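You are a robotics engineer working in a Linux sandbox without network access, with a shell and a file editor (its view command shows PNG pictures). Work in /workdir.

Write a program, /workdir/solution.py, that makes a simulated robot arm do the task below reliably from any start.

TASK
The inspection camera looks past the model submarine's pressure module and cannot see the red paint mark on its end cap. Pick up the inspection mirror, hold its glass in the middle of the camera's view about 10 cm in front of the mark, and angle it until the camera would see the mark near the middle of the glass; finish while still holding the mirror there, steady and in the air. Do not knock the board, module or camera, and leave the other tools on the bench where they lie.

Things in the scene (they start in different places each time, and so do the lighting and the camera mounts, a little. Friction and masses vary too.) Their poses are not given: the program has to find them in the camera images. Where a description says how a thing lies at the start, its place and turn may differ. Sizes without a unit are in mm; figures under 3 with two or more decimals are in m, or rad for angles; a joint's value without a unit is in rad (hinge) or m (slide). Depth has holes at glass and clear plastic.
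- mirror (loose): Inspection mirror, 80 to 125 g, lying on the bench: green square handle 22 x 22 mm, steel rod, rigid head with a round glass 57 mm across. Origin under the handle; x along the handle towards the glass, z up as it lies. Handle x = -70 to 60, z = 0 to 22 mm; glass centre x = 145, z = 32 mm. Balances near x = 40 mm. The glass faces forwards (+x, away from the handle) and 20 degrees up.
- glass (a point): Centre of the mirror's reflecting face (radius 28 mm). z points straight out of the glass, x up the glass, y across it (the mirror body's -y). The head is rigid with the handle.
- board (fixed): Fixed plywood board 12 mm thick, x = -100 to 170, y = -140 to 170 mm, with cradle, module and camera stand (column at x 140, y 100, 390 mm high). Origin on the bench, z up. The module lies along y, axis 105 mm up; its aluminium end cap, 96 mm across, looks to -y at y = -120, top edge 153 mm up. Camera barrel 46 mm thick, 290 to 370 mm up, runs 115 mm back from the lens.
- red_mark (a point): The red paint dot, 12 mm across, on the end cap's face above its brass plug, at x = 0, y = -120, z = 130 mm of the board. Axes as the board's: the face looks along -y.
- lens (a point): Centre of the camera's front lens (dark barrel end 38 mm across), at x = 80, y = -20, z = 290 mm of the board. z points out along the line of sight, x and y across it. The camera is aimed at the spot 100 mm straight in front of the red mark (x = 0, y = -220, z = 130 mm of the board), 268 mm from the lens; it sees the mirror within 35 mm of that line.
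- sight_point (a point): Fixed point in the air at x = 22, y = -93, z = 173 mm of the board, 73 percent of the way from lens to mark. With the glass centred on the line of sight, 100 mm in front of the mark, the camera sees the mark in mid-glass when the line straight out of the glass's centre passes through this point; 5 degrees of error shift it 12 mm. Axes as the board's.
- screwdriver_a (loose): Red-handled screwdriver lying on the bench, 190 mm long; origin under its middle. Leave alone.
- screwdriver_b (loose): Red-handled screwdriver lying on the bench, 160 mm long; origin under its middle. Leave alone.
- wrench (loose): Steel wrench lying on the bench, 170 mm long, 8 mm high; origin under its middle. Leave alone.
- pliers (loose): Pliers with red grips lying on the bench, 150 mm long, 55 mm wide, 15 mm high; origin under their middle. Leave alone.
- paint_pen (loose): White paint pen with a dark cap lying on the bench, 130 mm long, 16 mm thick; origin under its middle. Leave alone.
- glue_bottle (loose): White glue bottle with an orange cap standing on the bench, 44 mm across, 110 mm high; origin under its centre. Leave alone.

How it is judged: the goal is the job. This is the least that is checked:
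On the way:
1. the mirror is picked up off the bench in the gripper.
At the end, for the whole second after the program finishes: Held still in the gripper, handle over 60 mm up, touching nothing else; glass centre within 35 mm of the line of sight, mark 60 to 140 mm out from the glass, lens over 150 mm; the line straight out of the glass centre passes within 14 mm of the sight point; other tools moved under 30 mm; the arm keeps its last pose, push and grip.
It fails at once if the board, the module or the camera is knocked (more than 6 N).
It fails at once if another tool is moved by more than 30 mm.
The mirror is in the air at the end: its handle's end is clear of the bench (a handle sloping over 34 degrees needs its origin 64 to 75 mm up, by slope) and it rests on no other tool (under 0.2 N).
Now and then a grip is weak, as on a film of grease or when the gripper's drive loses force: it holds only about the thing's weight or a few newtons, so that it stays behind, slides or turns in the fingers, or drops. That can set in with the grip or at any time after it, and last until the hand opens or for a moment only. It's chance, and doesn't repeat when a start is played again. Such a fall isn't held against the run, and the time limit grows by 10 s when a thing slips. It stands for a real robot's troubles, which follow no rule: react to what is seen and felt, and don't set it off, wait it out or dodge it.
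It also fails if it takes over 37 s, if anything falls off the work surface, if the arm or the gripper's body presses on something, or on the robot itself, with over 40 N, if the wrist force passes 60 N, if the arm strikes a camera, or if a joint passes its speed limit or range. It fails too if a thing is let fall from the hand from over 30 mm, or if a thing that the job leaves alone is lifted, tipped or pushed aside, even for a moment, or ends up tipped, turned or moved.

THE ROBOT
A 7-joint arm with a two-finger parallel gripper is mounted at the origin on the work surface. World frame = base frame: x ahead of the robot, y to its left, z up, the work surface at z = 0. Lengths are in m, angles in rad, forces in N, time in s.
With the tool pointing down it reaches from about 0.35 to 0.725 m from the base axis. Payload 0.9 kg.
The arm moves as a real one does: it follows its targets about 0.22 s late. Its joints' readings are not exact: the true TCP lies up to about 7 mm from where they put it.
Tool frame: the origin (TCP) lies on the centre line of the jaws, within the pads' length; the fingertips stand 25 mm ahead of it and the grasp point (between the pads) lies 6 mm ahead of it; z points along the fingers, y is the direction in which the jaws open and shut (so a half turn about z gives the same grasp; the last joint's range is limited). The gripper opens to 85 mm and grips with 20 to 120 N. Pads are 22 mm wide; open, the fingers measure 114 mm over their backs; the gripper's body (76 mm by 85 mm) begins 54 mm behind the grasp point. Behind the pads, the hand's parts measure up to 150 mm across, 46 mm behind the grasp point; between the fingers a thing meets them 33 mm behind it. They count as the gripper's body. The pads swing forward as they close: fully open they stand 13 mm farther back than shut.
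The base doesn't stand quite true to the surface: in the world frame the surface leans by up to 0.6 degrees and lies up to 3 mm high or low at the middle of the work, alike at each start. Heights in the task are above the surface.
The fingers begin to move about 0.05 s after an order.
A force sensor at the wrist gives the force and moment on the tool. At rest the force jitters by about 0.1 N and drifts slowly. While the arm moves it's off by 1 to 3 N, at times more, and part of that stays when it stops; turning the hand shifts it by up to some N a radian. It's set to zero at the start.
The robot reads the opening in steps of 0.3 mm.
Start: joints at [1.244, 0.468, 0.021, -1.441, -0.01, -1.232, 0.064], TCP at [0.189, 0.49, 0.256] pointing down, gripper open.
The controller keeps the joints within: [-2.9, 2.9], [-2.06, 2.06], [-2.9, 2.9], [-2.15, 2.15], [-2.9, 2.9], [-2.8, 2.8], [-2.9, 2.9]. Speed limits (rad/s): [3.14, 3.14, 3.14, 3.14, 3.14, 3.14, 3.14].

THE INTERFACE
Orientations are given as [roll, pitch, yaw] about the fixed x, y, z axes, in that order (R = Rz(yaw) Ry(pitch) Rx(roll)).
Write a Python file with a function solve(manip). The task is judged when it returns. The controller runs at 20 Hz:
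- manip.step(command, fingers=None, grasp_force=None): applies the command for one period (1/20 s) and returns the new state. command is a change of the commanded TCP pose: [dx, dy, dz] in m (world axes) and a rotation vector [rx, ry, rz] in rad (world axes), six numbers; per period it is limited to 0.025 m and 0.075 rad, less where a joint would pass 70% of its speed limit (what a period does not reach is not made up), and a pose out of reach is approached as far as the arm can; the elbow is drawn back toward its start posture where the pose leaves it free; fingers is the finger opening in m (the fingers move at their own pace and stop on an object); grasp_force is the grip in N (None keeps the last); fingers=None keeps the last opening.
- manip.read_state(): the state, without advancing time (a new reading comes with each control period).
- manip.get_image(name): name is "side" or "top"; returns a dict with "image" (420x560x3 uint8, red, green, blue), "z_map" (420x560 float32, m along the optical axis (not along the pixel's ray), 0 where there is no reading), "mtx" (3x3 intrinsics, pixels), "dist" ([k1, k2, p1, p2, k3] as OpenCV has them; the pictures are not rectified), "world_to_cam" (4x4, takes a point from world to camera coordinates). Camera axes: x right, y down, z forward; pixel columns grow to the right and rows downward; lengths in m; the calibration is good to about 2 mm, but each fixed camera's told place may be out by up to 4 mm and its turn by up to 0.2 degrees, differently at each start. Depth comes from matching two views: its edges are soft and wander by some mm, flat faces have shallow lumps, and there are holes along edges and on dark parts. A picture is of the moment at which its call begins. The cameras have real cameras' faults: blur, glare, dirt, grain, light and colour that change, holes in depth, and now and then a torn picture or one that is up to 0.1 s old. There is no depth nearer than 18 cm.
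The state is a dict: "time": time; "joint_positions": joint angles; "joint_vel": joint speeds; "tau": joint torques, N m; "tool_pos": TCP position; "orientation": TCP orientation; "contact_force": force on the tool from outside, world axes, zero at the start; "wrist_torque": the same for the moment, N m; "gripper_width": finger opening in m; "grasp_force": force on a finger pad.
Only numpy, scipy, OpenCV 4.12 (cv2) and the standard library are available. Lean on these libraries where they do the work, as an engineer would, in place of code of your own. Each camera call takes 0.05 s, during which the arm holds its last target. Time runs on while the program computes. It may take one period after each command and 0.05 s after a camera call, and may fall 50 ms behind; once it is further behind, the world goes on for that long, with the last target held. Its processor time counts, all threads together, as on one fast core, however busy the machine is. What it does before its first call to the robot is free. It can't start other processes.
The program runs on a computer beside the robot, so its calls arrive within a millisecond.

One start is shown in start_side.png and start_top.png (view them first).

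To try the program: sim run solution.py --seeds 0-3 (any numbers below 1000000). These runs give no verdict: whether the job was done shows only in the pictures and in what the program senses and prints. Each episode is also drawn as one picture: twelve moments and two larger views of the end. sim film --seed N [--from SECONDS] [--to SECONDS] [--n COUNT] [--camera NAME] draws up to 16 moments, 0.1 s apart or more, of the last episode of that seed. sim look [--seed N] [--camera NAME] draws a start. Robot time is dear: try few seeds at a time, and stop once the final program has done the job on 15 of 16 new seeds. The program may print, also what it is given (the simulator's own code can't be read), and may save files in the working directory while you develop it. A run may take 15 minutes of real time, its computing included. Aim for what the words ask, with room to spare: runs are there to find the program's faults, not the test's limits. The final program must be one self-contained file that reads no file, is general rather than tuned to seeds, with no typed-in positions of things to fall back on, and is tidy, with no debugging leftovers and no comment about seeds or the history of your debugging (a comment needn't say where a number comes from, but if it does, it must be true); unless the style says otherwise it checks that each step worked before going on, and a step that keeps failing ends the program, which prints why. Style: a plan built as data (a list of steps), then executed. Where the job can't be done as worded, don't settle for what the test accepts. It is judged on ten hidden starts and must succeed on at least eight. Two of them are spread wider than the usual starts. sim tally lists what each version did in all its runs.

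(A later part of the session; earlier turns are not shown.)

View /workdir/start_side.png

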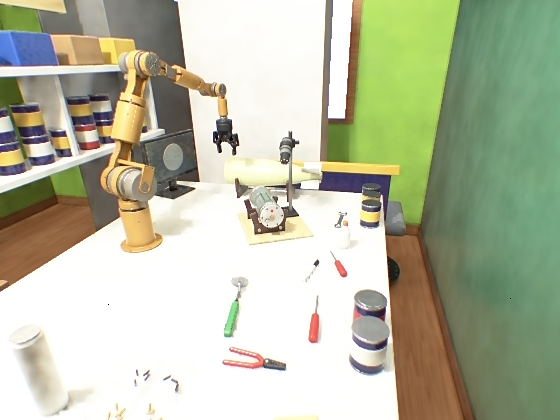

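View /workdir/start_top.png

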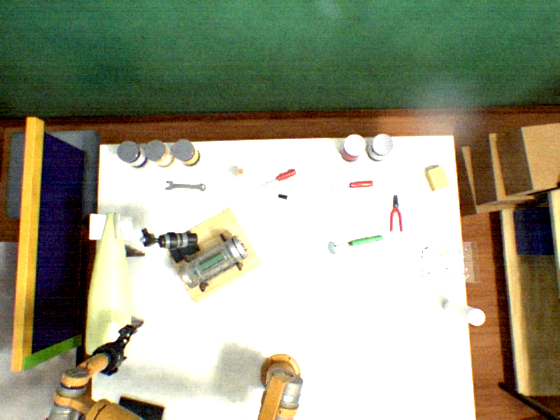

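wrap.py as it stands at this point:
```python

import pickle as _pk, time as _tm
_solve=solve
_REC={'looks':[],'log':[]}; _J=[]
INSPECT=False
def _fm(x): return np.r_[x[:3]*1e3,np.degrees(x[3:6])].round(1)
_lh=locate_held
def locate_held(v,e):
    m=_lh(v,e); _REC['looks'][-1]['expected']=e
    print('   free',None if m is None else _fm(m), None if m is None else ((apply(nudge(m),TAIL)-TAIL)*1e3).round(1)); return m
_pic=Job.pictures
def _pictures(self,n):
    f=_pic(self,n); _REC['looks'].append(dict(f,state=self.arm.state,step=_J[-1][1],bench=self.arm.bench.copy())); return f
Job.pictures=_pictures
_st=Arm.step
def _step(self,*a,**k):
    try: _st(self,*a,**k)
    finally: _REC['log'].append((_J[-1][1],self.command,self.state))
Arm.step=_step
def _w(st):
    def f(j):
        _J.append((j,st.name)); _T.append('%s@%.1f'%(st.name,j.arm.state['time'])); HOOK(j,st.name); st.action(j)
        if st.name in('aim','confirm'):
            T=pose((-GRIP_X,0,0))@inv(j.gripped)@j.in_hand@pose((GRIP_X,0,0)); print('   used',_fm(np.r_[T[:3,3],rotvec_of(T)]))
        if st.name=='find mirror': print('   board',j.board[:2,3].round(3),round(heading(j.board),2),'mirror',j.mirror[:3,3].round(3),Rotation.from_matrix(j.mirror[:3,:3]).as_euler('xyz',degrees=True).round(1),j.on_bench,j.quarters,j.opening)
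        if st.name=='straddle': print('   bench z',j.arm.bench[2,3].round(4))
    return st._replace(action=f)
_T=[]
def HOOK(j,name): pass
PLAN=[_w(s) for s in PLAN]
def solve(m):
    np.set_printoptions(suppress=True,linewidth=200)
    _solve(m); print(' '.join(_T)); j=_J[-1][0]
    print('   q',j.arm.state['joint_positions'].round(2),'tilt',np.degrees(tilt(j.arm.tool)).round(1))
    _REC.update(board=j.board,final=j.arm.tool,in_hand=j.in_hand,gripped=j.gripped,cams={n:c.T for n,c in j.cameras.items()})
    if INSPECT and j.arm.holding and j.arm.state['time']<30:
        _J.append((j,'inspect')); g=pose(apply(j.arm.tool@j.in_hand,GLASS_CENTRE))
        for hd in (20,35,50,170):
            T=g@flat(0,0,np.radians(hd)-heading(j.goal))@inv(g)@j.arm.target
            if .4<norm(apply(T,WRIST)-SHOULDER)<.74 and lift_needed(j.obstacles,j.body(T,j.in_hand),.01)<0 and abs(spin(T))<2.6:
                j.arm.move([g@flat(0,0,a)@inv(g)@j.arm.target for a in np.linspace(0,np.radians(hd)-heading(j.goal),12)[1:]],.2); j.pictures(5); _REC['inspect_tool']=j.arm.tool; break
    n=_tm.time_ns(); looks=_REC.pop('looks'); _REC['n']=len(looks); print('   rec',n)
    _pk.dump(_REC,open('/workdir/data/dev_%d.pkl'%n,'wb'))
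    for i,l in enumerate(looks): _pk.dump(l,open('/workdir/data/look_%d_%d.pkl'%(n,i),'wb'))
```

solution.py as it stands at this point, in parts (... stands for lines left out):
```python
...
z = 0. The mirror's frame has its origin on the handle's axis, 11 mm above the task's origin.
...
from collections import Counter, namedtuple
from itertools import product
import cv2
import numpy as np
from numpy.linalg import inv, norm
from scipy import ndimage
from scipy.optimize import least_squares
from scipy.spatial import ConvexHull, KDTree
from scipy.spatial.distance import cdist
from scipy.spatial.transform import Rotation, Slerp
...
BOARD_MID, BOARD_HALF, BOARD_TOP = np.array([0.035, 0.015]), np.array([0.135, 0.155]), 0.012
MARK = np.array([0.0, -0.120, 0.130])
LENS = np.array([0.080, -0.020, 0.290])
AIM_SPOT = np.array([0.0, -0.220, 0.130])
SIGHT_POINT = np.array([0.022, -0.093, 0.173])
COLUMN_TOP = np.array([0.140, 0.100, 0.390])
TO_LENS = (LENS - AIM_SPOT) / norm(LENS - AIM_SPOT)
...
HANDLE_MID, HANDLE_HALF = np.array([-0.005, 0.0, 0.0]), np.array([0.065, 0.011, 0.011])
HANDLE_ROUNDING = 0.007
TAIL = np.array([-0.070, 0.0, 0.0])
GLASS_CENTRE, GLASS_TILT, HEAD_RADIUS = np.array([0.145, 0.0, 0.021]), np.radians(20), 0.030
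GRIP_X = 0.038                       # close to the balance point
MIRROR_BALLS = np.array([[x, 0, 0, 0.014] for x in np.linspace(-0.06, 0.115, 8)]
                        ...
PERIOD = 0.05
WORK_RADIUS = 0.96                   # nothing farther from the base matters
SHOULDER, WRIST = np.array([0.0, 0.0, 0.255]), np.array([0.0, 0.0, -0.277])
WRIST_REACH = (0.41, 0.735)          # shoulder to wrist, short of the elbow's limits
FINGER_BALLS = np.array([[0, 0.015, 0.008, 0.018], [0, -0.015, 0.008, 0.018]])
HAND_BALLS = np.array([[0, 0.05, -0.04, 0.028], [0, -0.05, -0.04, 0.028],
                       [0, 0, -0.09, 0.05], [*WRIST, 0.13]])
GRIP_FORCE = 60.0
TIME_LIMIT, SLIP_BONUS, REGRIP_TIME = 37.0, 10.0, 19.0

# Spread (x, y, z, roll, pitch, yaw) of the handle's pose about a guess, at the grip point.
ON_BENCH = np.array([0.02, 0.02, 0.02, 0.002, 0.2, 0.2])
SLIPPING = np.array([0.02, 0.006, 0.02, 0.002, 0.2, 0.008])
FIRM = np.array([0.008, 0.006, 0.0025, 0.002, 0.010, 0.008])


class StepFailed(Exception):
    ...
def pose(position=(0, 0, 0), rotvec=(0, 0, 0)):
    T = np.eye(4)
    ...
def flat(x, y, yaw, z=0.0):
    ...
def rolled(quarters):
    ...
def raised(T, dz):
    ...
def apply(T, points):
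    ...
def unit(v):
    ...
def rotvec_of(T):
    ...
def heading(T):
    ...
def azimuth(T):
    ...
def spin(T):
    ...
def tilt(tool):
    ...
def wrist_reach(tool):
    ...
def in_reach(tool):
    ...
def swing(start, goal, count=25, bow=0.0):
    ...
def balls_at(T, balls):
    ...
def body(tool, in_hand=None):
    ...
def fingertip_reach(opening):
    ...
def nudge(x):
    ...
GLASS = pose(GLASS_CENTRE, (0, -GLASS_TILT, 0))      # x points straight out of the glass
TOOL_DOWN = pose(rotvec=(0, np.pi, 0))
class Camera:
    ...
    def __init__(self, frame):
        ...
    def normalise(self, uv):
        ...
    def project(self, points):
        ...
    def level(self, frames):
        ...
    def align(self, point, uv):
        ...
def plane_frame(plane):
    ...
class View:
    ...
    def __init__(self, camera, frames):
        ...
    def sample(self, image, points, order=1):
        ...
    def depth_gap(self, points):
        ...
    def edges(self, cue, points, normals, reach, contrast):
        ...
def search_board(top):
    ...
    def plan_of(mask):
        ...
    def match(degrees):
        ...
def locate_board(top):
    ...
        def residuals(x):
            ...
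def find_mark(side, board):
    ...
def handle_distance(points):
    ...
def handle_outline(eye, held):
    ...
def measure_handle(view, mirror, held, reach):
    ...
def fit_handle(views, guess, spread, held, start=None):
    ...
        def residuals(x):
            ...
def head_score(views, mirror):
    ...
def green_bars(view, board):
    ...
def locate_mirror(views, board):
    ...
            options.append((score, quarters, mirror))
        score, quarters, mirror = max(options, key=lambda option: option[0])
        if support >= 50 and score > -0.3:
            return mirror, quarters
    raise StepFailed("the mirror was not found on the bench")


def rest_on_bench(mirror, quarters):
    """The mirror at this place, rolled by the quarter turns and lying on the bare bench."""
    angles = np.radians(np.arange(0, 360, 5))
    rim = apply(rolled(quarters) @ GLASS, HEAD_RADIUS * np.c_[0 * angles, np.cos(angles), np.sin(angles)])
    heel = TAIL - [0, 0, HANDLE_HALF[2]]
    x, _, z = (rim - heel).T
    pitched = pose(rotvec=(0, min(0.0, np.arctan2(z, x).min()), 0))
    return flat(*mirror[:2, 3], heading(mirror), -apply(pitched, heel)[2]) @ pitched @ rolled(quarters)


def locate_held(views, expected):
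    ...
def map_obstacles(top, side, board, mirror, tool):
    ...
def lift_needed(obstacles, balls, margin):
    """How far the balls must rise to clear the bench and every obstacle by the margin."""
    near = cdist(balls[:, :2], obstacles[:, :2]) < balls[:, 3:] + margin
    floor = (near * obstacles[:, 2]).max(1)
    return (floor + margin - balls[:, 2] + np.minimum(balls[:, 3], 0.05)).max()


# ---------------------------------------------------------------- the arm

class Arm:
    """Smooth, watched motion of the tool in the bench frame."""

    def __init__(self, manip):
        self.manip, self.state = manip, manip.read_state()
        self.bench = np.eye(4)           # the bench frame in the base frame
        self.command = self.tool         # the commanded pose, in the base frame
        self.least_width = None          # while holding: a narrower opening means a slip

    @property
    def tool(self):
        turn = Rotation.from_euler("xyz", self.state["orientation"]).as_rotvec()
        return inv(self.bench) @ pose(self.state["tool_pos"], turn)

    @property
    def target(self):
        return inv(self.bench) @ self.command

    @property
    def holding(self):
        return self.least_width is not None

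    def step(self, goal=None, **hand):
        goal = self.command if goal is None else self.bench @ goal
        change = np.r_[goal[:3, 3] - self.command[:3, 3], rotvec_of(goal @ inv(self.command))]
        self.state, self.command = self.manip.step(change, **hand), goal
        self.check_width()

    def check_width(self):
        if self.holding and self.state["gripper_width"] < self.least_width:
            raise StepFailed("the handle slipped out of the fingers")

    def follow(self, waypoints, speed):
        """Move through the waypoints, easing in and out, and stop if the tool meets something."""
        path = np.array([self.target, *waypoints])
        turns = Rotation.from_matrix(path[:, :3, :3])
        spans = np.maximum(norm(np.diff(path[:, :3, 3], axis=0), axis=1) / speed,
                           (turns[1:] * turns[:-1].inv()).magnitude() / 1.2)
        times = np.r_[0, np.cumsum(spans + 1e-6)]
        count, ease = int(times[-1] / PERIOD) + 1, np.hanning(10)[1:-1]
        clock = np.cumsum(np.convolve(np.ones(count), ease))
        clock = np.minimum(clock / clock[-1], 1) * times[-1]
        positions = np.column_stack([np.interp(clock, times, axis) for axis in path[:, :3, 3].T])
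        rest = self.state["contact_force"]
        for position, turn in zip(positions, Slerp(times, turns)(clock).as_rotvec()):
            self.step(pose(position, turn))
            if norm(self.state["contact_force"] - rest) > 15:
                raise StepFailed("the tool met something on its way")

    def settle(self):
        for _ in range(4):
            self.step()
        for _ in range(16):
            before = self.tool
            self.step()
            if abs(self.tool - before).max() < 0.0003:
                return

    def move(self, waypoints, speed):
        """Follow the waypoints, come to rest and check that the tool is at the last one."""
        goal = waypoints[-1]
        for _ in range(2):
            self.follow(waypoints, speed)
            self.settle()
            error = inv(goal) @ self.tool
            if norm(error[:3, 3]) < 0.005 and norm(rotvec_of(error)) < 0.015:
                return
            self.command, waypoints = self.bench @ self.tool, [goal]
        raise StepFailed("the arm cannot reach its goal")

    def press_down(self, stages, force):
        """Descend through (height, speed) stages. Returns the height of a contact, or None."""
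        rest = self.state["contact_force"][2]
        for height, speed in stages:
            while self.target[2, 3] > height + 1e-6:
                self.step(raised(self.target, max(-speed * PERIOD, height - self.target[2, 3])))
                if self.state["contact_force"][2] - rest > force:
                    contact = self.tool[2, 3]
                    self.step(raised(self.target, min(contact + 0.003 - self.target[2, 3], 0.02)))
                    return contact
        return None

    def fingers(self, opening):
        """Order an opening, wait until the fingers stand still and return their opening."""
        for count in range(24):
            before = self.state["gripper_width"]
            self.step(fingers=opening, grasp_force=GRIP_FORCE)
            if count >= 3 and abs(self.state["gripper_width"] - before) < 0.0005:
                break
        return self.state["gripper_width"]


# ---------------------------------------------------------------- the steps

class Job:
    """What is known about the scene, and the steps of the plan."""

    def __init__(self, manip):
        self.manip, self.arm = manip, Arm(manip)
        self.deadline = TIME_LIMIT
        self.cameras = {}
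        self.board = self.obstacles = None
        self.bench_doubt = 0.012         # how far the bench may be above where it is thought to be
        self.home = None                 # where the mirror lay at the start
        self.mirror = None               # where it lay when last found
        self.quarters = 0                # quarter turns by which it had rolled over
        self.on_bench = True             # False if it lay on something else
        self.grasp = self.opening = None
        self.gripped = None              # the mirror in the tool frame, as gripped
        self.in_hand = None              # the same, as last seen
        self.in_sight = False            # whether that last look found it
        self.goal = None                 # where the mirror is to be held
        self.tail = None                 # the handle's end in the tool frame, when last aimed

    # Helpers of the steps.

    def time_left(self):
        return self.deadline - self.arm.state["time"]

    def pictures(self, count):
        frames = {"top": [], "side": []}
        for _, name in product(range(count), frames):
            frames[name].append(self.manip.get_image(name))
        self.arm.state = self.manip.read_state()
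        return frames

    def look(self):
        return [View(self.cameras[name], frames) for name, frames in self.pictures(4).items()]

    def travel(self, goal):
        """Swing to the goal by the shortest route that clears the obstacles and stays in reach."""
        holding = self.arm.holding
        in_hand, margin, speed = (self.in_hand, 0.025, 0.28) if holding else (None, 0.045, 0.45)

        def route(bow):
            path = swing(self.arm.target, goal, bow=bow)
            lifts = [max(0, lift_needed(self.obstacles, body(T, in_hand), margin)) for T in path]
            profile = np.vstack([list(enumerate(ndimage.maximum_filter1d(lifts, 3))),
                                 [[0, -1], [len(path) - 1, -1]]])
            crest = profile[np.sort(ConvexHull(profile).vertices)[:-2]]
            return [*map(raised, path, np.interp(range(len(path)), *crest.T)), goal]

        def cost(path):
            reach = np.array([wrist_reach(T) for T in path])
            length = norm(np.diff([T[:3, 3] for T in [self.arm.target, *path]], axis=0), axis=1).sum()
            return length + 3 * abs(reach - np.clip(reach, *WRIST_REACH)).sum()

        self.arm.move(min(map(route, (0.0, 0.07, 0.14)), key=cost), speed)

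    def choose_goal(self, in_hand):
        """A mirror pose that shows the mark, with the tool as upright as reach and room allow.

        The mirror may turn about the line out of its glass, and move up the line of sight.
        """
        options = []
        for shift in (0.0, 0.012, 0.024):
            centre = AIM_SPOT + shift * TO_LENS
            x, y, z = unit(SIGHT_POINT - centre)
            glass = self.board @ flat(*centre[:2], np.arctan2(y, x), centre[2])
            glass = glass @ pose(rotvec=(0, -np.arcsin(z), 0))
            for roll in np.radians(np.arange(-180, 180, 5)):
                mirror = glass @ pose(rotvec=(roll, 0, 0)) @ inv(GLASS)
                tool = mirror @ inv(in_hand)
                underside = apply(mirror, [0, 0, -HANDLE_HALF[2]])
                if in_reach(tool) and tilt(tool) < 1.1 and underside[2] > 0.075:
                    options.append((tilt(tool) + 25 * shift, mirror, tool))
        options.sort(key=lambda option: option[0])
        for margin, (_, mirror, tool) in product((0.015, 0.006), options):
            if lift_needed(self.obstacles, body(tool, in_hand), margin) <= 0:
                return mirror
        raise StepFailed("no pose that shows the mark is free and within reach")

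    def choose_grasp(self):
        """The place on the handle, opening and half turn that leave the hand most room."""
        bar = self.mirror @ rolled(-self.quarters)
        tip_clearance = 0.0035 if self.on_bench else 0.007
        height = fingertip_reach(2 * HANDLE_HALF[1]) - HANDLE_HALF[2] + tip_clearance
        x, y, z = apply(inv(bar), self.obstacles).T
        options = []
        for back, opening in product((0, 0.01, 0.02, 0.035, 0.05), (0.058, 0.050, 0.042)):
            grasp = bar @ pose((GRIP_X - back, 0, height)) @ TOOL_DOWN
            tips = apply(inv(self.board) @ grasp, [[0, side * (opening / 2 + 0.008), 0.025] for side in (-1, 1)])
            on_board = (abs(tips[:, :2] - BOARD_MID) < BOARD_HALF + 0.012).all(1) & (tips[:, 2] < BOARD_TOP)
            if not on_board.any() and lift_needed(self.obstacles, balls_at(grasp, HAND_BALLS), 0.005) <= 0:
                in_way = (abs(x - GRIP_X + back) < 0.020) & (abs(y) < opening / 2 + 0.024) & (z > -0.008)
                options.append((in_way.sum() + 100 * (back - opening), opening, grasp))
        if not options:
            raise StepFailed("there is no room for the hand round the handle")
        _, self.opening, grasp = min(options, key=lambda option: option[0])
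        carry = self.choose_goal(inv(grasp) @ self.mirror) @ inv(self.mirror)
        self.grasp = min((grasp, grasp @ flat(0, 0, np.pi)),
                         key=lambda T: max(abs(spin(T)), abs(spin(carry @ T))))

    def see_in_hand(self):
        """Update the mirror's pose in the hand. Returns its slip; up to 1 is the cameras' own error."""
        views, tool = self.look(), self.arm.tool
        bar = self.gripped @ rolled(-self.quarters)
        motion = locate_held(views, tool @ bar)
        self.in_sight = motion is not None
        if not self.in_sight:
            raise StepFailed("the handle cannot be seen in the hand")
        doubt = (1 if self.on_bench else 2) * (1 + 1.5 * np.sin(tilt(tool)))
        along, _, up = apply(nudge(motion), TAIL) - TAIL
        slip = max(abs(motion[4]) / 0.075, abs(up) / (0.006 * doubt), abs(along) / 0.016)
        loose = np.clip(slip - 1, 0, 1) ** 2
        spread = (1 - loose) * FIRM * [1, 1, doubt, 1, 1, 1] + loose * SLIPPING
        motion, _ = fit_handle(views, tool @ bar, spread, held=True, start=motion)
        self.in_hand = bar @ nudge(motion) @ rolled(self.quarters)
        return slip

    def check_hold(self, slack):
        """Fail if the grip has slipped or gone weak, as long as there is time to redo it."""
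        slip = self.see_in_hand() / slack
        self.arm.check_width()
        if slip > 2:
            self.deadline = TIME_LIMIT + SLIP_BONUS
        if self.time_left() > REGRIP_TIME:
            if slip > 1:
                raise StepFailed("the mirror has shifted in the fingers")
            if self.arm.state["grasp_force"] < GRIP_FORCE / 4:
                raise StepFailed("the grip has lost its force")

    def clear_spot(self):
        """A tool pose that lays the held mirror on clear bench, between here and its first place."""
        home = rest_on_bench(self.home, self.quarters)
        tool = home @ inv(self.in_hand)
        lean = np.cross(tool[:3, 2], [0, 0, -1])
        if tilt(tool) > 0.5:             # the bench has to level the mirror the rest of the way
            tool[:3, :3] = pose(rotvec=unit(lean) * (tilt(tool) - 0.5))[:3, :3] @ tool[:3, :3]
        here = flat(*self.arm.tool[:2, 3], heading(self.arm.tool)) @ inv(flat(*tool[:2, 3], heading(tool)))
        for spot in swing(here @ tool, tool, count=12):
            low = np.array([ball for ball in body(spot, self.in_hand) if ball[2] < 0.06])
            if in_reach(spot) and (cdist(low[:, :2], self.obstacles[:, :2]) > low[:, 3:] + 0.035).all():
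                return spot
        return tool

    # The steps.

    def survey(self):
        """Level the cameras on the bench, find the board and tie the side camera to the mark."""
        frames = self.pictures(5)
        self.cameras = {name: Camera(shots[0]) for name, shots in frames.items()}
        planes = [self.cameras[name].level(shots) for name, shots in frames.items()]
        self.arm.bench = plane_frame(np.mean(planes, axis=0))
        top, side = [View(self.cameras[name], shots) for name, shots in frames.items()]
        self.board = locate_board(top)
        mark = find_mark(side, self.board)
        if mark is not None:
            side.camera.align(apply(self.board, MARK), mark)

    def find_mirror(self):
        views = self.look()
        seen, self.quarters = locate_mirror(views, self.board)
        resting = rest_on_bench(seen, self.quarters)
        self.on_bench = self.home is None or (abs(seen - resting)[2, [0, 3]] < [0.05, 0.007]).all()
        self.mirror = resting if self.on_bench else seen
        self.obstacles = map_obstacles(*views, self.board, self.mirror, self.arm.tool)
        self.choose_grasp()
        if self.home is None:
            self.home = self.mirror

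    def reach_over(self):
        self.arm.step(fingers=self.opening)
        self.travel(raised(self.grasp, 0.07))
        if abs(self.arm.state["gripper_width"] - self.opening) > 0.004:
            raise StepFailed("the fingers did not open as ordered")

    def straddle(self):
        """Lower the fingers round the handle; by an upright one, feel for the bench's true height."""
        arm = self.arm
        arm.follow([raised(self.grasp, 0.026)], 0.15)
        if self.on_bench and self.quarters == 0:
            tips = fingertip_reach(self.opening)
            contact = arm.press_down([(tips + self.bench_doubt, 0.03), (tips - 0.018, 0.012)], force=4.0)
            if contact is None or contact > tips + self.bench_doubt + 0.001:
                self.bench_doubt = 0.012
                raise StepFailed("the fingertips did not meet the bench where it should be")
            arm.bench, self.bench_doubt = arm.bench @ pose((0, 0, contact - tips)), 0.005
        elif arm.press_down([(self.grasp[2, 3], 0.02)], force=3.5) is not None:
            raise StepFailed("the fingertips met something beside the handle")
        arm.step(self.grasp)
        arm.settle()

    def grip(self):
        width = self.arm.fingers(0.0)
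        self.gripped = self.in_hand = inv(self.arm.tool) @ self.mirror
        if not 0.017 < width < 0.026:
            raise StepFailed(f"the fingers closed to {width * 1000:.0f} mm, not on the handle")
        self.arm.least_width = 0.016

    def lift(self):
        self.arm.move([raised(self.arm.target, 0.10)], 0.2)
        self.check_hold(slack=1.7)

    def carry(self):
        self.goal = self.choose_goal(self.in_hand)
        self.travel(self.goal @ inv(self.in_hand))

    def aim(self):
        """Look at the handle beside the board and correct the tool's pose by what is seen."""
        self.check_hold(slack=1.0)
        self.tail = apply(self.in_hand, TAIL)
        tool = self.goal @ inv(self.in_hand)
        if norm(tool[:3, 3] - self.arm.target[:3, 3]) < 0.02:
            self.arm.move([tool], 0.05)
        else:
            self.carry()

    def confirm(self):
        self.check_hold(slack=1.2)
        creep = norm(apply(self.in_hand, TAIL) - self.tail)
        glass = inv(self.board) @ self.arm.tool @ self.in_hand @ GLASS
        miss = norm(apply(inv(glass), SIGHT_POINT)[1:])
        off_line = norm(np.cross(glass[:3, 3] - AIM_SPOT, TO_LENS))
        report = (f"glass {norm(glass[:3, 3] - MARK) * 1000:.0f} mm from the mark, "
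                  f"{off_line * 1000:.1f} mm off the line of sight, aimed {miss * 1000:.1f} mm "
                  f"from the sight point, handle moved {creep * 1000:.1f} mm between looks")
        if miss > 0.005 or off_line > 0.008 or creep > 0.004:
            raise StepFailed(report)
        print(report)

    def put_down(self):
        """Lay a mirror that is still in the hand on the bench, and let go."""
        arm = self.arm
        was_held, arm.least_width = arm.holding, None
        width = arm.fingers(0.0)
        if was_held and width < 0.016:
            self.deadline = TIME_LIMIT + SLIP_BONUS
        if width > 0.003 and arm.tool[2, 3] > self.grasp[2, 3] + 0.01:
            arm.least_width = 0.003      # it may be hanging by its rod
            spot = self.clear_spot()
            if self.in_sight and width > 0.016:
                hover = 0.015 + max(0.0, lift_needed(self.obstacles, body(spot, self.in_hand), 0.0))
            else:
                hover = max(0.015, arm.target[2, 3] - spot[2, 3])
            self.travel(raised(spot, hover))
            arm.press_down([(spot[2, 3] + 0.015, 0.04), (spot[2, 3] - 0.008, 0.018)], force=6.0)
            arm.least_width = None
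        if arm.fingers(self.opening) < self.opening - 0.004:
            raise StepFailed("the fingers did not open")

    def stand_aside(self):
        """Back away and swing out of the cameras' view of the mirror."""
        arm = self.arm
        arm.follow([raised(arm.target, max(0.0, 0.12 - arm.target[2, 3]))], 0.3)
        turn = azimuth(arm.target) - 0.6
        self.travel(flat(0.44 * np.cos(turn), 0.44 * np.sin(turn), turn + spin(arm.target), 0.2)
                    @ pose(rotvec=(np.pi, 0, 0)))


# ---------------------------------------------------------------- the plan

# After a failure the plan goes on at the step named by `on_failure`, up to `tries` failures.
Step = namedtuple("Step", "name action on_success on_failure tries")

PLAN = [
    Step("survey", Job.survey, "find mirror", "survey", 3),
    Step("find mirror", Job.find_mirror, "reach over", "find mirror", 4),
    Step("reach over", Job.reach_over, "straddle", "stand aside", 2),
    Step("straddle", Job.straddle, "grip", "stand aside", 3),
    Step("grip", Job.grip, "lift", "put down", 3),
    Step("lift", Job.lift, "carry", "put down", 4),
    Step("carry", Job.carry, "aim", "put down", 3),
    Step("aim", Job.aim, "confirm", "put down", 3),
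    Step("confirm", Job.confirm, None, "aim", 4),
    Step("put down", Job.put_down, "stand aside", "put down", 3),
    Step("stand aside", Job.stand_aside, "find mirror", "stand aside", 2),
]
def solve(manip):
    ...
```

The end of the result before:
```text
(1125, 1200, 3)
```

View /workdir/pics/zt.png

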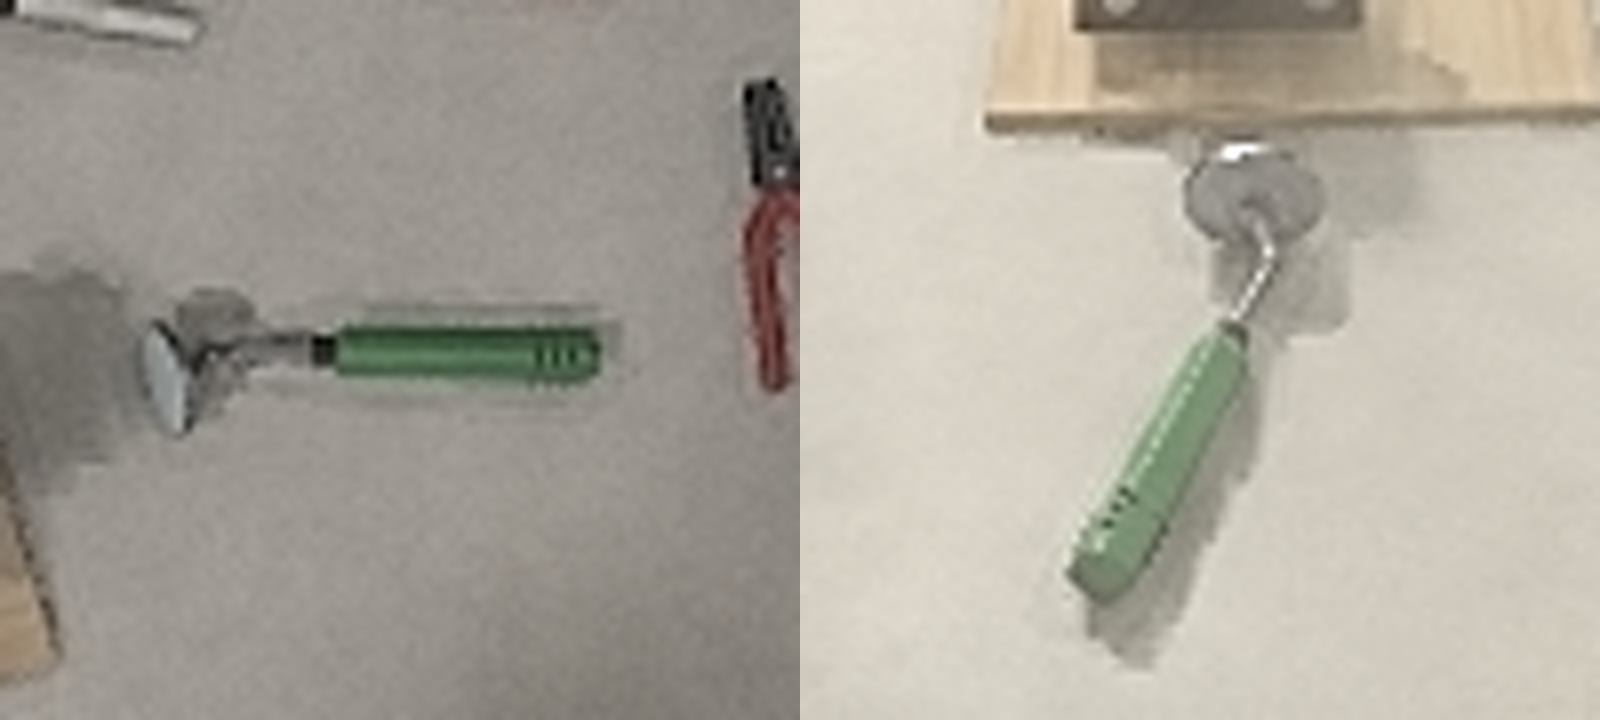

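```bash
cd /workdir; cat > e4.py <<'E'
exec(open('ed.py').read())
rep('''def rest_on_bench(''','''def lean_of(views, upright):
    """The angle by which a mirror propped on its head's rim leans to one side."""
    return max(np.radians(np.arange(-60, 61, 10)),
               key=lambda angle: head_score(views, upright @ pose(rotvec=(angle, 0, 0))))


def rest_on_bench(''')
rep('''        self.on_bench = True             #''','''        self.lean = 0.0                  # its roll, if it lay on an edge of the handle
        self.on_bench = True             #''')
rep('''        resting = rest_on_bench(seen''','''        self.lean = lean_of(views, seen @ rolled(-self.quarters))
        resting = rest_on_bench(seen''')
rep('''        if not 0.017 < width < 0.026:
            raise StepFailed(f"the fingers closed to {width * 1000:.0f} mm, not on the handle")
        self.arm.least_width = 0.016
''','''        if not FLAT_GRIP[0] < width < FLAT_GRIP[1]:
            raise StepFailed(f"the fingers closed to {width * 1000:.0f} mm, not on the handle's flats")
        self.arm.least_width = FLAT_GRIP[0]
''')
rep("if was_held and width < 0.016:","if was_held and width < FLAT_GRIP[0]:")
rep("if self.in_sight and width > 0.016:","if self.in_sight and width > FLAT_GRIP[0]:")
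rep("GRIP_FORCE = 60.0\n","GRIP_FORCE = 60.0\nFLAT_GRIP = (0.017, 0.0235)          # openings with the pads flat on the handle\n")
rep('''        if arm.fingers(self.opening) < self.opening - 0.004:
            raise StepFailed("the fingers did not open")
''','''        self.let_go(self.opening)

    def set_upright(self):
        """Let go of a bad grip; a handle pinched by its edges is first rolled back towards upright."""
        arm, width = self.arm, self.arm.state["gripper_width"]
        if FLAT_GRIP[1] <= width < 0.033:
            roll = pose(rotvec=(-np.clip(self.lean, -0.7, 0.7), 0, 0))
            tool = self.mirror @ roll @ inv(self.gripped)
            arm.move([raised(arm.target, 0.012), raised(tool, 0.019)], 0.1)
            self.let_go(width + 0.012)
        else:
            self.let_go(self.opening)
''')
rep('''    # The steps.
''','''    def let_go(self, opening):
        if self.arm.fingers(opening) < opening - 0.004:
            raise StepFailed("the fingers did not open")

    # The steps.
''')
rep('''Job.grip, "lift", "put down", 3),''','''Job.grip, "lift", "set upright", 3),''')
rep('''    Step("put down", Job''','''    Step("set upright", Job.set_upright, "stand aside", "put down", 2),
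    Step("put down", Job''')
open('solution.py','w').write(s)
E
python3 e4.py
cat > hookB.py <<'E'

_once=set()
def HOOK(j,name):
    # dev fault injection: after the first grip, lay the mirror over on its side from a low height
    if name=='lift' and 'd' not in _once:
        _once.add('d'); k=1 if int(j.board[0,3]*1e2)%2 else -1; a=j.arm
        a.move([raised(a.target,.015),raised(j.mirror@pose(rotvec=(.85*k,0,0))@inv(j.gripped),.026)],.15)
        a.least_width=None; a.fingers(.036); a.settle(); print('   INJECTED tip',k)
        j.stand_aside(); j.find_mirror(); print('   found',j.quarters,j.on_bench,np.degrees(j.lean))
        j.reach_over(); j.straddle()
        try: j.grip()
        except StepFailed as e:
            print('   ',a.state['time'],e); j.set_upright(); j.stand_aside(); j.find_mirror(); print('   found',j.quarters,j.on_bench,np.degrees(j.lean)); j.reach_over(); j.straddle(); j.grip()
E
cat > hookC.py <<'E'

_once={}
def HOOK(j,name):
    # dev fault injection: first grasp is made with a pitched tool, unknown to the program
    ang=np.radians([3,-25,18,-6][int(j.board[0,3]*1e3)%4]) if 'a' not in _once else _once['a']; _once['a']=ang
    if name=='grip' and 'g' not in _once:
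        _once['g']=j.arm.target
        j.arm.move([raised(j.mirror@nudge(np.array([0,0,0,0,-ang,0]))@inv(j.mirror)@j.arm.target,.002*abs(ang)/.3)],.1)
    if name=='lift' and 'l' not in _once:
        _once['l']=1; true=j.gripped; j.gripped=j.in_hand=inv(_once['g'])@j.mirror
        T=pose((-GRIP_X,0,0))@inv(j.gripped)@true@pose((GRIP_X,0,0)); print('   INJECTED',_fm(np.r_[T[:3,3],rotvec_of(T)]))
        j.arm.follow([raised(j.arm.target,.05),raised(_once['g'],.10)],.2); j.arm.settle()
        if abs(ang)>.2: j.deadline=47
        _mv=j.arm.move
        def skip(w,s): j.arm.move=_mv
        j.arm.move=skip
E
cat solution.py wrap.py hookB.py > dev.py; sim run dev.py --seeds 12-13;  cat solution.py wrap.py hookC.py > dev.py; sim run dev.py --seeds 14-17
```

```text
seed 12: ran (28.22 s, 1.62 s of it while the program computed)
  peaks (forces smoothed over 0.04 s; joint_speed as a share of its limit): {'wrist_N': 14.76, 'joint_speed': 0.53}
  printed:
       board [0.367 0.239] 0.34 mirror [ 0.549 -0.417  0.011] [ 0.   0.  79.8] True 0 0.058
       bench z -0.0071
       INJECTED tip -1
       found 0 True 0.0
       free [-0.8 -2.9 -0.2  0.  -0.6  0.1] [-0.8 -3.  -1.3]
       free [-2.3 -2.7 -3.3 -0.   0.8  0.2] [-2.3 -3.2 -1.7]
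       used [-2.3 -2.8 -1.8 -0.  -0.   0.2]
       free [-0.8 -2.9 -2.  -0.  -0.3  0.3] [-0.8 -3.4 -2.5]
    glass 99 mm from the mark, 0.4 mm off the line of sight, aimed 0.2 mm from the sight point, handle moved 1.3 mm between looks
       used [-1.1 -2.9 -1.8 -0.  -0.1  0.3]
    Done at 26.6 s.
    survey@0.0 find mirror@0.5 reach over@1.3 straddle@5.4 grip@9.3 lift@9.7 carry@22.4 aim@24.9 confirm@26.2
       q [-0.06  0.49 -0.02 -1.85 -0.03 -0.79  1.35] tilt 1.7
       rec 1799223432960659554
seed 13: ran (31.66 s, 1.66 s of it while the program computed)
  peaks (forces smoothed over 0.04 s; joint_speed as a share of its limit): {'wrist_N': 25.4, 'joint_speed': 0.61}
  printed:
       board [0.382 0.233] 0.38 mirror [ 0.442 -0.188  0.011] [ 0.   0.  69.4] True 0 0.058
       bench z -0.0063
    12.6 s, lift failed: the arm cannot reach its goal
       board [0.382 0.233] 0.38 mirror [ 0.52  -0.194  0.011] [ 0.   0.  67.7] True 0 0.058
       bench z -0.0068
       free [ 2.3 -3.5 -1.6 -0.   0.3  0.1] [ 2.3 -3.7 -1. ]
       free [-2.2 -2.1 -1.  -0.  -0.9  0.4] [-2.1 -2.9 -2.7]
       used [-2.5 -2.  -1.5 -0.  -0.1  0.5]
       free [-3.9 -2.1  0.5 -0.  -0.5  0.2] [-3.9 -2.5 -0.4]
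    glass 101 mm from the mark, 1.4 mm off the line of sight, aimed 1.3 mm from the sight point, handle moved 2.0 mm between looks
       used [-3.6 -2.1 -0.1 -0.  -0.   0.2]
    Done at 30.1 s.
    survey@0.0 find mirror@0.5 reach over@1.4 straddle@5.4 grip@9.2 lift@9.6 put down@12.6 stand aside@16.6 find mirror@18.8 reach over@19.2 straddle@21.4 grip@24.5 lift@24.9 carry@26.6 aim@28.2 confirm@29.7
       q [-0.1   0.53  0.04 -1.77 -0.07 -0.82  1.35] tilt 1.7
       rec 1799223436422690557
seed 12 drawn, picture: /workdir/pics/film_21_12.png
seed 13 drawn, picture: /workdir/pics/film_21_13.png
2 run
seed 14: stopped at 0.00 s: the program stopped with an error, or used up its computing time (0.0 s)
  peaks (forces smoothed over 0.04 s; joint_speed as a share of its limit): {'wrist_N': 0.0, 'joint_speed': 0.0}
  printed:
    Traceback (most recent call last):
      File "/workdir/dev.py", line 925, in solve
        _solve(m); print(' '.join(_T)); j=_J[-1][0]
        ~~~~~~^^^
      File "/workdir/dev.py", line 883, in solve
        step.action(job)
        ~~~~~~~~~~~^^^^^
      File "/workdir/dev.py", line 914, in f
        _J.append((j,st.name)); _T.append('%s@%.1f'%(st.name,j.arm.state['time'])); HOOK(j,st.name); st.action(j)
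                                                                                    ~~~~^^^^^^^^^^^
      File "/workdir/dev.py", line 941, in HOOK
        ang=np.radians([3,-25,18,-6][int(j.board[0,3]*1e3)%4]) if 'a' not in _once else _once['a']; _once['a']=ang
                                         ~~~~~~~^^^^^
    TypeError: 'NoneType' object is not subscriptable
seed 15: stopped at 0.00 s: the program stopped with an error, or used up its computing time (0.0 s)
  peaks (forces smoothed over 0.04 s; joint_speed as a share of its limit): {'wrist_N': 0.0, 'joint_speed': 0.0}
  printed:
    Traceback (most recent call last):
      File "/workdir/dev.py", line 925, in solve
        _solve(m); print(' '.join(_T)); j=_J[-1][0]
        ~~~~~~^^^
      File "/workdir/dev.py", line 883, in solve
        step.action(job)
        ~~~~~~~~~~~^^^^^
      File "/workdir/dev.py", line 914, in f
        _J.append((j,st.name)); _T.append('%s@%.1f'%(st.name,j.arm.state['time'])); HOOK(j,st.name); st.action(j)
                                                                                    ~~~~^^^^^^^^^^^
      File "/workdir/dev.py", line 941, in HOOK
        ang=np.radians([3,-25,18,-6][int(j.board[0,3]*1e3)%4]) if 'a' not in _once else _once['a']; _once['a']=ang
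                                         ~~~~~~~^^^^^
    TypeError: 'NoneType' object is not subscriptable
seed 16: stopped at 0.00 s: the program stopped with an error, or used up its computing time (0.0 s)
  peaks (forces smoothed over 0.04 s; joint_speed as a share of its limit): {'wrist_N': 0.0, 'joint_speed': 0.0}
  printed:
    Traceback (most recent call last):
      File "/workdir/dev.py", line 925, in solve
        _solve(m); print(' '.join(_T)); j=_J[-1][0]
        ~~~~~~^^^
      File "/workdir/dev.py", line 883, in solve
        step.action(job)
        ~~~~~~~~~~~^^^^^
      File "/workdir/dev.py", line 914, in f
        _J.append((j,st.name)); _T.append('%s@%.1f'%(st.name,j.arm.state['time'])); HOOK(j,st.name); st.action(j)
                                                                                    ~~~~^^^^^^^^^^^
      File "/workdir/dev.py", line 941, in HOOK
        ang=np.radians([3,-25,18,-6][int(j.board[0,3]*1e3)%4]) if 'a' not in _once else _once['a']; _once['a']=ang
                                         ~~~~~~~^^^^^
    TypeError: 'NoneType' object is not subscriptable
seed 17: stopped at 0.00 s: the program stopped with an error, or used up its computing time (0.0 s)
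  peaks (forces smoothed over 0.04 s; joint_speed as a share of its limit): {'wrist_N': 0.0, 'joint_speed': 0.0}
  printed:
    Traceback (most recent call last):
      File "/workdir/dev.py", line 925, in solve
        _solve(m); print(' '.join(_T)); j=_J[-1][0]
        ~~~~~~^^^
      File "/workdir/dev.py", line 883, in solve
        step.action(job)
        ~~~~~~~~~~~^^^^^
      File "/workdir/dev.py", line 914, in f
        _J.append((j,st.name)); _T.append('%s@%.1f'%(st.name,j.arm.state['time'])); HOOK(j,st.name); st.action(j)
                                                                                    ~~~~^^^^^^^^^^^
      File "/workdir/dev.py", line 941, in HOOK
        ang=np.radians([3,-25,18,-6][int(j.board[0,3]*1e3)%4]) if 'a' not in _once else _once['a']; _once['a']=ang
                                         ~~~~~~~^^^^^
    TypeError: 'NoneType' object is not subscriptable
4 run
```

```bash
cd /workdir; sed -i "s/k=1 if int(j.board\[0,3\]\*1e2)%2 else -1/k=-1/; s/(.85\*k,0,0))@inv(j.gripped),.026)/(1.0*k,0,0))@inv(j.gripped),.034)/; s/raised(a.target,.015)/raised(a.target,.025)/" hookB.py
sed -i "s/^    ang=np.radians/    if j.board is None: return\n    ang=np.radians/" hookC.py
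cat solution.py wrap.py hookB.py > dev.py; sim run dev.py --seeds 3;  cat solution.py wrap.py hookC.py > dev.py; sim run dev.py --seeds 14-17
```

```text
seed 3: ran (32.76 s, 1.51 s of it while the program computed)
  peaks (forces smoothed over 0.04 s; joint_speed as a share of its limit): {'wrist_N': 20.09, 'joint_speed': 0.63}
  printed:
       board [0.446 0.199] 0.54 mirror [ 0.505 -0.367  0.011] [ 0.   0.  84.3] True 0 0.058
       bench z -0.0085
    12.6 s, lift failed: the arm cannot reach its goal
       board [0.446 0.199] 0.54 mirror [ 0.499 -0.37   0.011] [ 0.   0.  83.6] True 0 0.058
       bench z -0.0063
       free [ 2.9 -0.4  1.4 -0.  -1.7  0. ] [ 3.  -0.5 -1.8]
       free [ 3.3 -0.1 -1.7  0.  -0.3 -0.2] [ 3.3  0.3 -2.4]
       used [ 1.9  0.  -1.2  0.  -0.1 -0.2]
       free [ 4.3 -0.4 -2.9  0.   0.5 -0.2] [ 4.3  0.  -2. ]
    glass 102 mm from the mark, 2.6 mm off the line of sight, aimed 1.8 mm from the sight point, handle moved 1.0 mm between looks
       used [ 2.9 -0.1 -1.3  0.  -0.  -0.2]
    Done at 31.2 s.
    survey@0.0 find mirror@0.5 reach over@1.3 straddle@5.2 grip@8.9 lift@9.3 put down@12.6 stand aside@17.0 find mirror@19.3 reach over@19.7 straddle@22.1 grip@25.1 lift@25.5 carry@27.4 aim@29.4 confirm@30.8
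       q [-0.69  0.8   0.85 -1.39  2.48  1.2  -1.7 ] tilt 2.6
       rec 1799223499180169137
seed 3 drawn, picture: /workdir/pics/film_26_3.png
1 run
seed 14: ran (30.42 s, 1.77 s of it while the program computed)
  peaks (forces smoothed over 0.04 s; joint_speed as a share of its limit): {'wrist_N': 17.03, 'joint_speed': 0.31}
  printed:
       board [0.503 0.118] 0.68 mirror [ 0.593 -0.226  0.011] [  0.    0.  137.8] True 0 0.058
       bench z -0.0072
       INJECTED [ 0.3  0.5 -1.6  0.  -6.1 -0. ]
       free [ 1.1  0.8 -2.3 -0.  -6.5 -0.1] [  1.8   1.  -14.5]
    12.1 s, lift failed: the mirror has shifted in the fingers
       board [0.503 0.118] 0.68 mirror [ 0.594 -0.228  0.011] [  0.    0.  137.5] True 0 0.058
       bench z -0.0071
       free [-0.2  1.7  0.9 -0.  -1.2 -0. ] [-0.2  1.8 -1.3]
       free [ 0.2  1.4  0.3 -0.   0.2  0.1] [0.2 1.2 0.7]
       used [ 0.2  1.4  0.4 -0.   0.   0.1]
       free [ 0.5  0.9  0.9  0.  -0.5  0.1] [ 0.5  0.8 -0.2]
    glass 100 mm from the mark, 0.9 mm off the line of sight, aimed 1.2 mm from the sight point, handle moved 0.6 mm between looks
       used [ 0.5  0.9  0.2  0.  -0.1  0. ]
    Done at 28.9 s.
    survey@0.0 find mirror@0.5 reach over@1.3 straddle@4.7 grip@8.2 lift@10.1 put down@12.1 stand aside@15.4 find mirror@17.8 reach over@18.2 straddle@20.4 grip@23.5 lift@23.9 carry@25.6 aim@27.2 confirm@28.5
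       q [-0.19  0.98  0.1  -0.86 -0.11 -1.28  0.96] tilt 1.7
       rec 1799223564273921267
seed 15: ran (26.61 s, 1.61 s of it while the program computed)
  peaks (forces smoothed over 0.04 s; joint_speed as a share of its limit): {'wrist_N': 25.8, 'joint_speed': 0.29}
  printed:
       board [0.419 0.093] 0.27 mirror [ 0.469 -0.33   0.011] [  0.    0.  102.7] True 0 0.058
       bench z -0.0059
       INJECTED [-0.9  0.5 -2.8  0.  18.   0. ]
    11.1 s, lift failed: the handle slipped out of the fingers
       board [0.419 0.093] 0.27 mirror [ 0.465 -0.331  0.011] [  0.   0. 103.] True 0 0.058
       bench z -0.0057
       free [ 1.4  3.   0.  -0.  -0.4  0. ] [ 1.4  3.  -0.8]
       free [ 2.1  1.5 -0.3 -0.  -0.7  0.1] [ 2.1  1.3 -1.6]
       used [ 2.   1.5 -0.8 -0.  -0.1  0.1]
       free [ 2.7  1.1 -0.3  0.  -0.9  0. ] [ 2.7  1.1 -2. ]
    glass 99 mm from the mark, 0.5 mm off the line of sight, aimed 0.7 mm from the sight point, handle moved 0.7 mm between looks
       used [ 2.6  1.2 -1.   0.  -0.2  0.1]
    Done at 25.0 s.
    survey@0.0 find mirror@0.5 reach over@1.4 straddle@5.0 grip@8.7 lift@10.5 put down@11.1 stand aside@11.8 find mirror@13.9 reach over@14.3 straddle@16.4 grip@19.5 lift@19.9 carry@21.6 aim@23.4 confirm@24.6
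       q [-0.35  0.63 -0.03 -1.59 -0.01 -0.9   1.11] tilt 1.9
       rec 1799223561186337731
seed 16: ran (32.09 s, 1.99 s of it while the program computed)
  peaks (forces smoothed over 0.04 s; joint_speed as a share of its limit): {'wrist_N': 13.72, 'joint_speed': 0.35}
  printed:
       board [0.48  0.052] 0.42 mirror [ 0.624 -0.313  0.011] [  0.    0.  151.7] True 0 0.058
       bench z -0.0084
       INJECTED [ 0.5  0.9 -1.6  0.  -6.1 -0. ]
       free [ 3.2  7.2 -2.4 -0.  -5.7 -0.1] [  3.7   7.3 -13.1]
    12.4 s, lift failed: the mirror has shifted in the fingers
       board [0.48  0.052] 0.42 mirror [ 0.622 -0.32   0.011] [  0.    0.  151.2] True 0 0.058
       bench z -0.0084
       free [ 1.9  7.5  0.6 -0.  -0.2  0.1] [1.9 7.4 0.3]
       free [-2.8  3.3 -3.8 -0.   1.9  0. ] [-2.8  3.3 -0.2]
       used [-2.9  3.3 -1.3 -0.   0.1  0. ]
       free [-3.6  3.7 -1.4 -0.   0.7  0.1] [-3.6  3.6 -0.1]
    glass 100 mm from the mark, 1.4 mm off the line of sight, aimed 1.4 mm from the sight point, handle moved 1.0 mm between looks
       used [-3.5  3.7 -0.5 -0.   0.   0. ]
    Done at 30.5 s.
    survey@0.0 find mirror@0.5 reach over@1.4 straddle@5.2 grip@8.8 lift@10.6 put down@12.4 stand aside@15.7 find mirror@18.4 reach over@18.8 straddle@21.2 grip@24.3 lift@24.7 carry@26.4 aim@28.8 confirm@30.1
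       q [-0.34  0.84  0.   -1.17 -0.03 -1.11  1.  ] tilt 1.6
       rec 1799223565201026621
seed 17: ran (31.1 s, 2.0 s of it while the program computed)
  peaks (forces smoothed over 0.04 s; joint_speed as a share of its limit): {'wrist_N': 23.21, 'joint_speed': 0.58}
  printed:
       board [0.474 0.066] 0.43 mirror [ 0.492 -0.3    0.011] [  0.    0.  128.6] True 0 0.058
       bench z -0.0061
       INJECTED [  1.6   0.1  -3.3   0.  -25.1   0. ]
       free [  2.2   4.5   8.3  -0.  -25.8   0.1] [ 12.9   4.4 -38.6]
    12.4 s, lift failed: the mirror has shifted in the fingers
       board [0.474 0.066] 0.43 mirror [ 0.496 -0.308  0.011] [  0.    0.  128.6] True 0 0.058
       bench z -0.0061
       free [-0.5  2.2 -0.7  0.  -0.1 -0.3] [-0.5  2.7 -0.8]
       free [ 0.6  2.8 -0.9 -0.   0.5 -0.1] [0.6 2.9 0.1]
       used [ 0.6  2.8 -0.2 -0.   0.  -0.1]
       free [ 0.5  4.  -1.5  0.   0.1  0.1] [ 0.5  3.8 -1.2]
    glass 100 mm from the mark, 1.5 mm off the line of sight, aimed 1.8 mm from the sight point, handle moved 1.2 mm between looks
       used [ 0.5  3.9 -0.9  0.  -0.   0.1]
    Done at 29.5 s.
    survey@0.0 find mirror@0.5 reach over@1.4 straddle@4.8 grip@8.5 lift@10.3 put down@12.4 stand aside@16.1 find mirror@18.5 reach over@18.9 straddle@20.9 grip@23.9 lift@24.3 carry@26.0 aim@27.8 confirm@29.1
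       q [-0.33  0.82  0.01 -1.2  -0.04 -1.1   1.  ] tilt 1.7
       rec 1799223563992105173
seed 14 drawn, picture: /workdir/pics/film_30_14.png
seed 15 drawn, picture: /workdir/pics/film_30_15.png
seed 16 drawn, picture: /workdir/pics/film_30_16.png
seed 17 drawn, picture: /workdir/pics/film_30_17.png
4 run
```

```bash
cd /workdir; sed -i 's/np.clip(self.lean, -0.7, 0.7)/np.clip(self.lean, -0.5, 0.5)/; s/raised(arm.target, 0.012), raised(tool, 0.019)/raised(arm.target, 0.010), raised(tool, 0.016)/' solution.py
sed -i "s/print('   board',j.board/print('   lean',np.degrees(j.lean).round(),'board',j.board/" wrap.py
cat solution.py wrap.py hookA.py > dev.py; sim run dev.py --seeds 10
sed "s/\[3,-25,18,-6\]/[2.5,2.5,2.5,2.5]/" hookC.py > hookD.py; cat solution.py wrap.py hookD.py > dev.py; sim run dev.py --seeds 18
(cat solution.py wrap.py; echo "WRIST_REACH=(.41,.63)") > dev.py; sim run dev.py --seeds 1
```

```text
seed 10: stopped at 37.00 s: out of time (37.0 s, 1.73 s of it while the program computed)
  peaks (forces smoothed over 0.04 s; joint_speed as a share of its limit): {'wrist_N': 19.94, 'joint_speed': 0.58}
  printed:
       lean 20.0 board [0.44  0.073] 0.32 mirror [ 0.537 -0.245  0.011] [  0.    0.  150.8] True 0 0.058
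       bench z -0.0056
       free [ 0.   1.9  3.8  0.  -1.6 -0.2] [0.1 2.2 0.8]
       INJECTED drop 1
       free [-0.9 -0.3 -2.7 -0.  16.4 -0. ] [ 3.6 -0.2 27.8]
    15.9 s, aim failed: the handle slipped out of the fingers
       lean -40.0 board [0.44  0.073] 0.32 mirror [ 0.544 -0.282  0.011] [ 0.   0.  91.5] True 0 0.058
       bench z -0.0058
    25.3 s, grip failed: the fingers closed to 27 mm, not on the handle's flats
       lean 10.0 board [0.44  0.073] 0.32 mirror [ 0.562 -0.279  0.011] [ 0.  0. 86.] True 0 0.058
       bench z -0.0059
seed 10 drawn, picture: /workdir/pics/film_31_10.png
1 run
seed 18: ran (25.72 s, 1.48 s of it while the program computed)
  peaks (forces smoothed over 0.04 s; joint_speed as a share of its limit): {'wrist_N': 22.38, 'joint_speed': 0.36}
  printed:
       lean 10.0 board [0.398 0.161] 0.29 mirror [ 0.441 -0.355  0.011] [  0.    0.  125.3] True 0 0.058
       bench z -0.006
       INJECTED [ 0.3  0.4 -0.8 -0.   2.4 -0. ]
    9.8 s, lift failed: the tool met something on its way
       lean 0.0 board [0.398 0.161] 0.29 mirror [ 0.441 -0.355  0.011] [  0.    0.  125.6] True 0 0.058
       bench z -0.0059
       free [ 0.2  0.1  0.6  0.  -0.1 -0.1] [0.2 0.3 0.3]
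       free [ 0.6 -0.1 -3.9  0.  -0.8  0.3] [ 0.6 -0.7 -5.3]
       used [ 0.4 -0.2 -3.9  0.  -0.2  0.3]
       free [ 0.3  0.  -5.3  0.  -0.1  0.2] [ 0.3 -0.3 -5.6]
    glass 100 mm from the mark, 0.4 mm off the line of sight, aimed 0.9 mm from the sight point, handle moved 0.7 mm between looks
       used [ 0.1 -0.  -4.6  0.  -0.1  0.2]
    Done at 24.2 s.
    survey@0.0 find mirror@0.5 reach over@1.3 straddle@4.7 grip@8.2 lift@9.6 put down@9.8 stand aside@10.3 find mirror@12.7 reach over@13.1 straddle@15.2 grip@18.3 lift@18.7 carry@20.4 aim@22.4 confirm@23.8
       q [-0.17  0.57 -0.11 -1.7   0.04 -0.85  1.17] tilt 1.9
       rec 1799223671027680934
seed 18 drawn, picture: /workdir/pics/film_32_18.png
1 run
seed 1: ran (16.85 s, 1.5 s of it while the program computed)
  peaks (forces smoothed over 0.04 s; joint_speed as a share of its limit): {'wrist_N': 20.98, 'joint_speed': 0.31}
  printed:
       lean 20.0 board [0.522 0.243] 0.72 mirror [ 0.463 -0.397  0.011] [  0.    0.  109.2] True 0 0.058
       bench z -0.0053
       free [-1.8  6.7 -2.2 -0.   0.7  0.1] [-1.8  6.5 -0.9]
       free [ 4.8  0.6  1.1  0.  -1.4 -0. ] [ 4.8  0.6 -1.5]
       used [ 4.6  0.6 -0.4  0.  -0.1 -0. ]
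       free [ 1.7  0.4  2.4  0.  -2.4 -0.1] [ 1.8  0.7 -2.1]
    glass 103 mm from the mark, 2.4 mm off the line of sight, aimed 1.8 mm from the sight point, handle moved 3.1 mm between looks
       used [ 1.6  0.5 -0.2  0.  -0.2 -0.1]
    Done at 15.2 s.
    survey@0.0 find mirror@0.5 reach over@1.3 straddle@4.9 grip@8.6 lift@9.0 carry@10.7 aim@13.4 confirm@14.8
       q [-0.14  0.79  0.14 -1.32  0.13 -0.67  1.02] tilt 23.6
       rec 1799223701124334460
seed 1 drawn, picture: /workdir/pics/film_33_1.png
1 run
```

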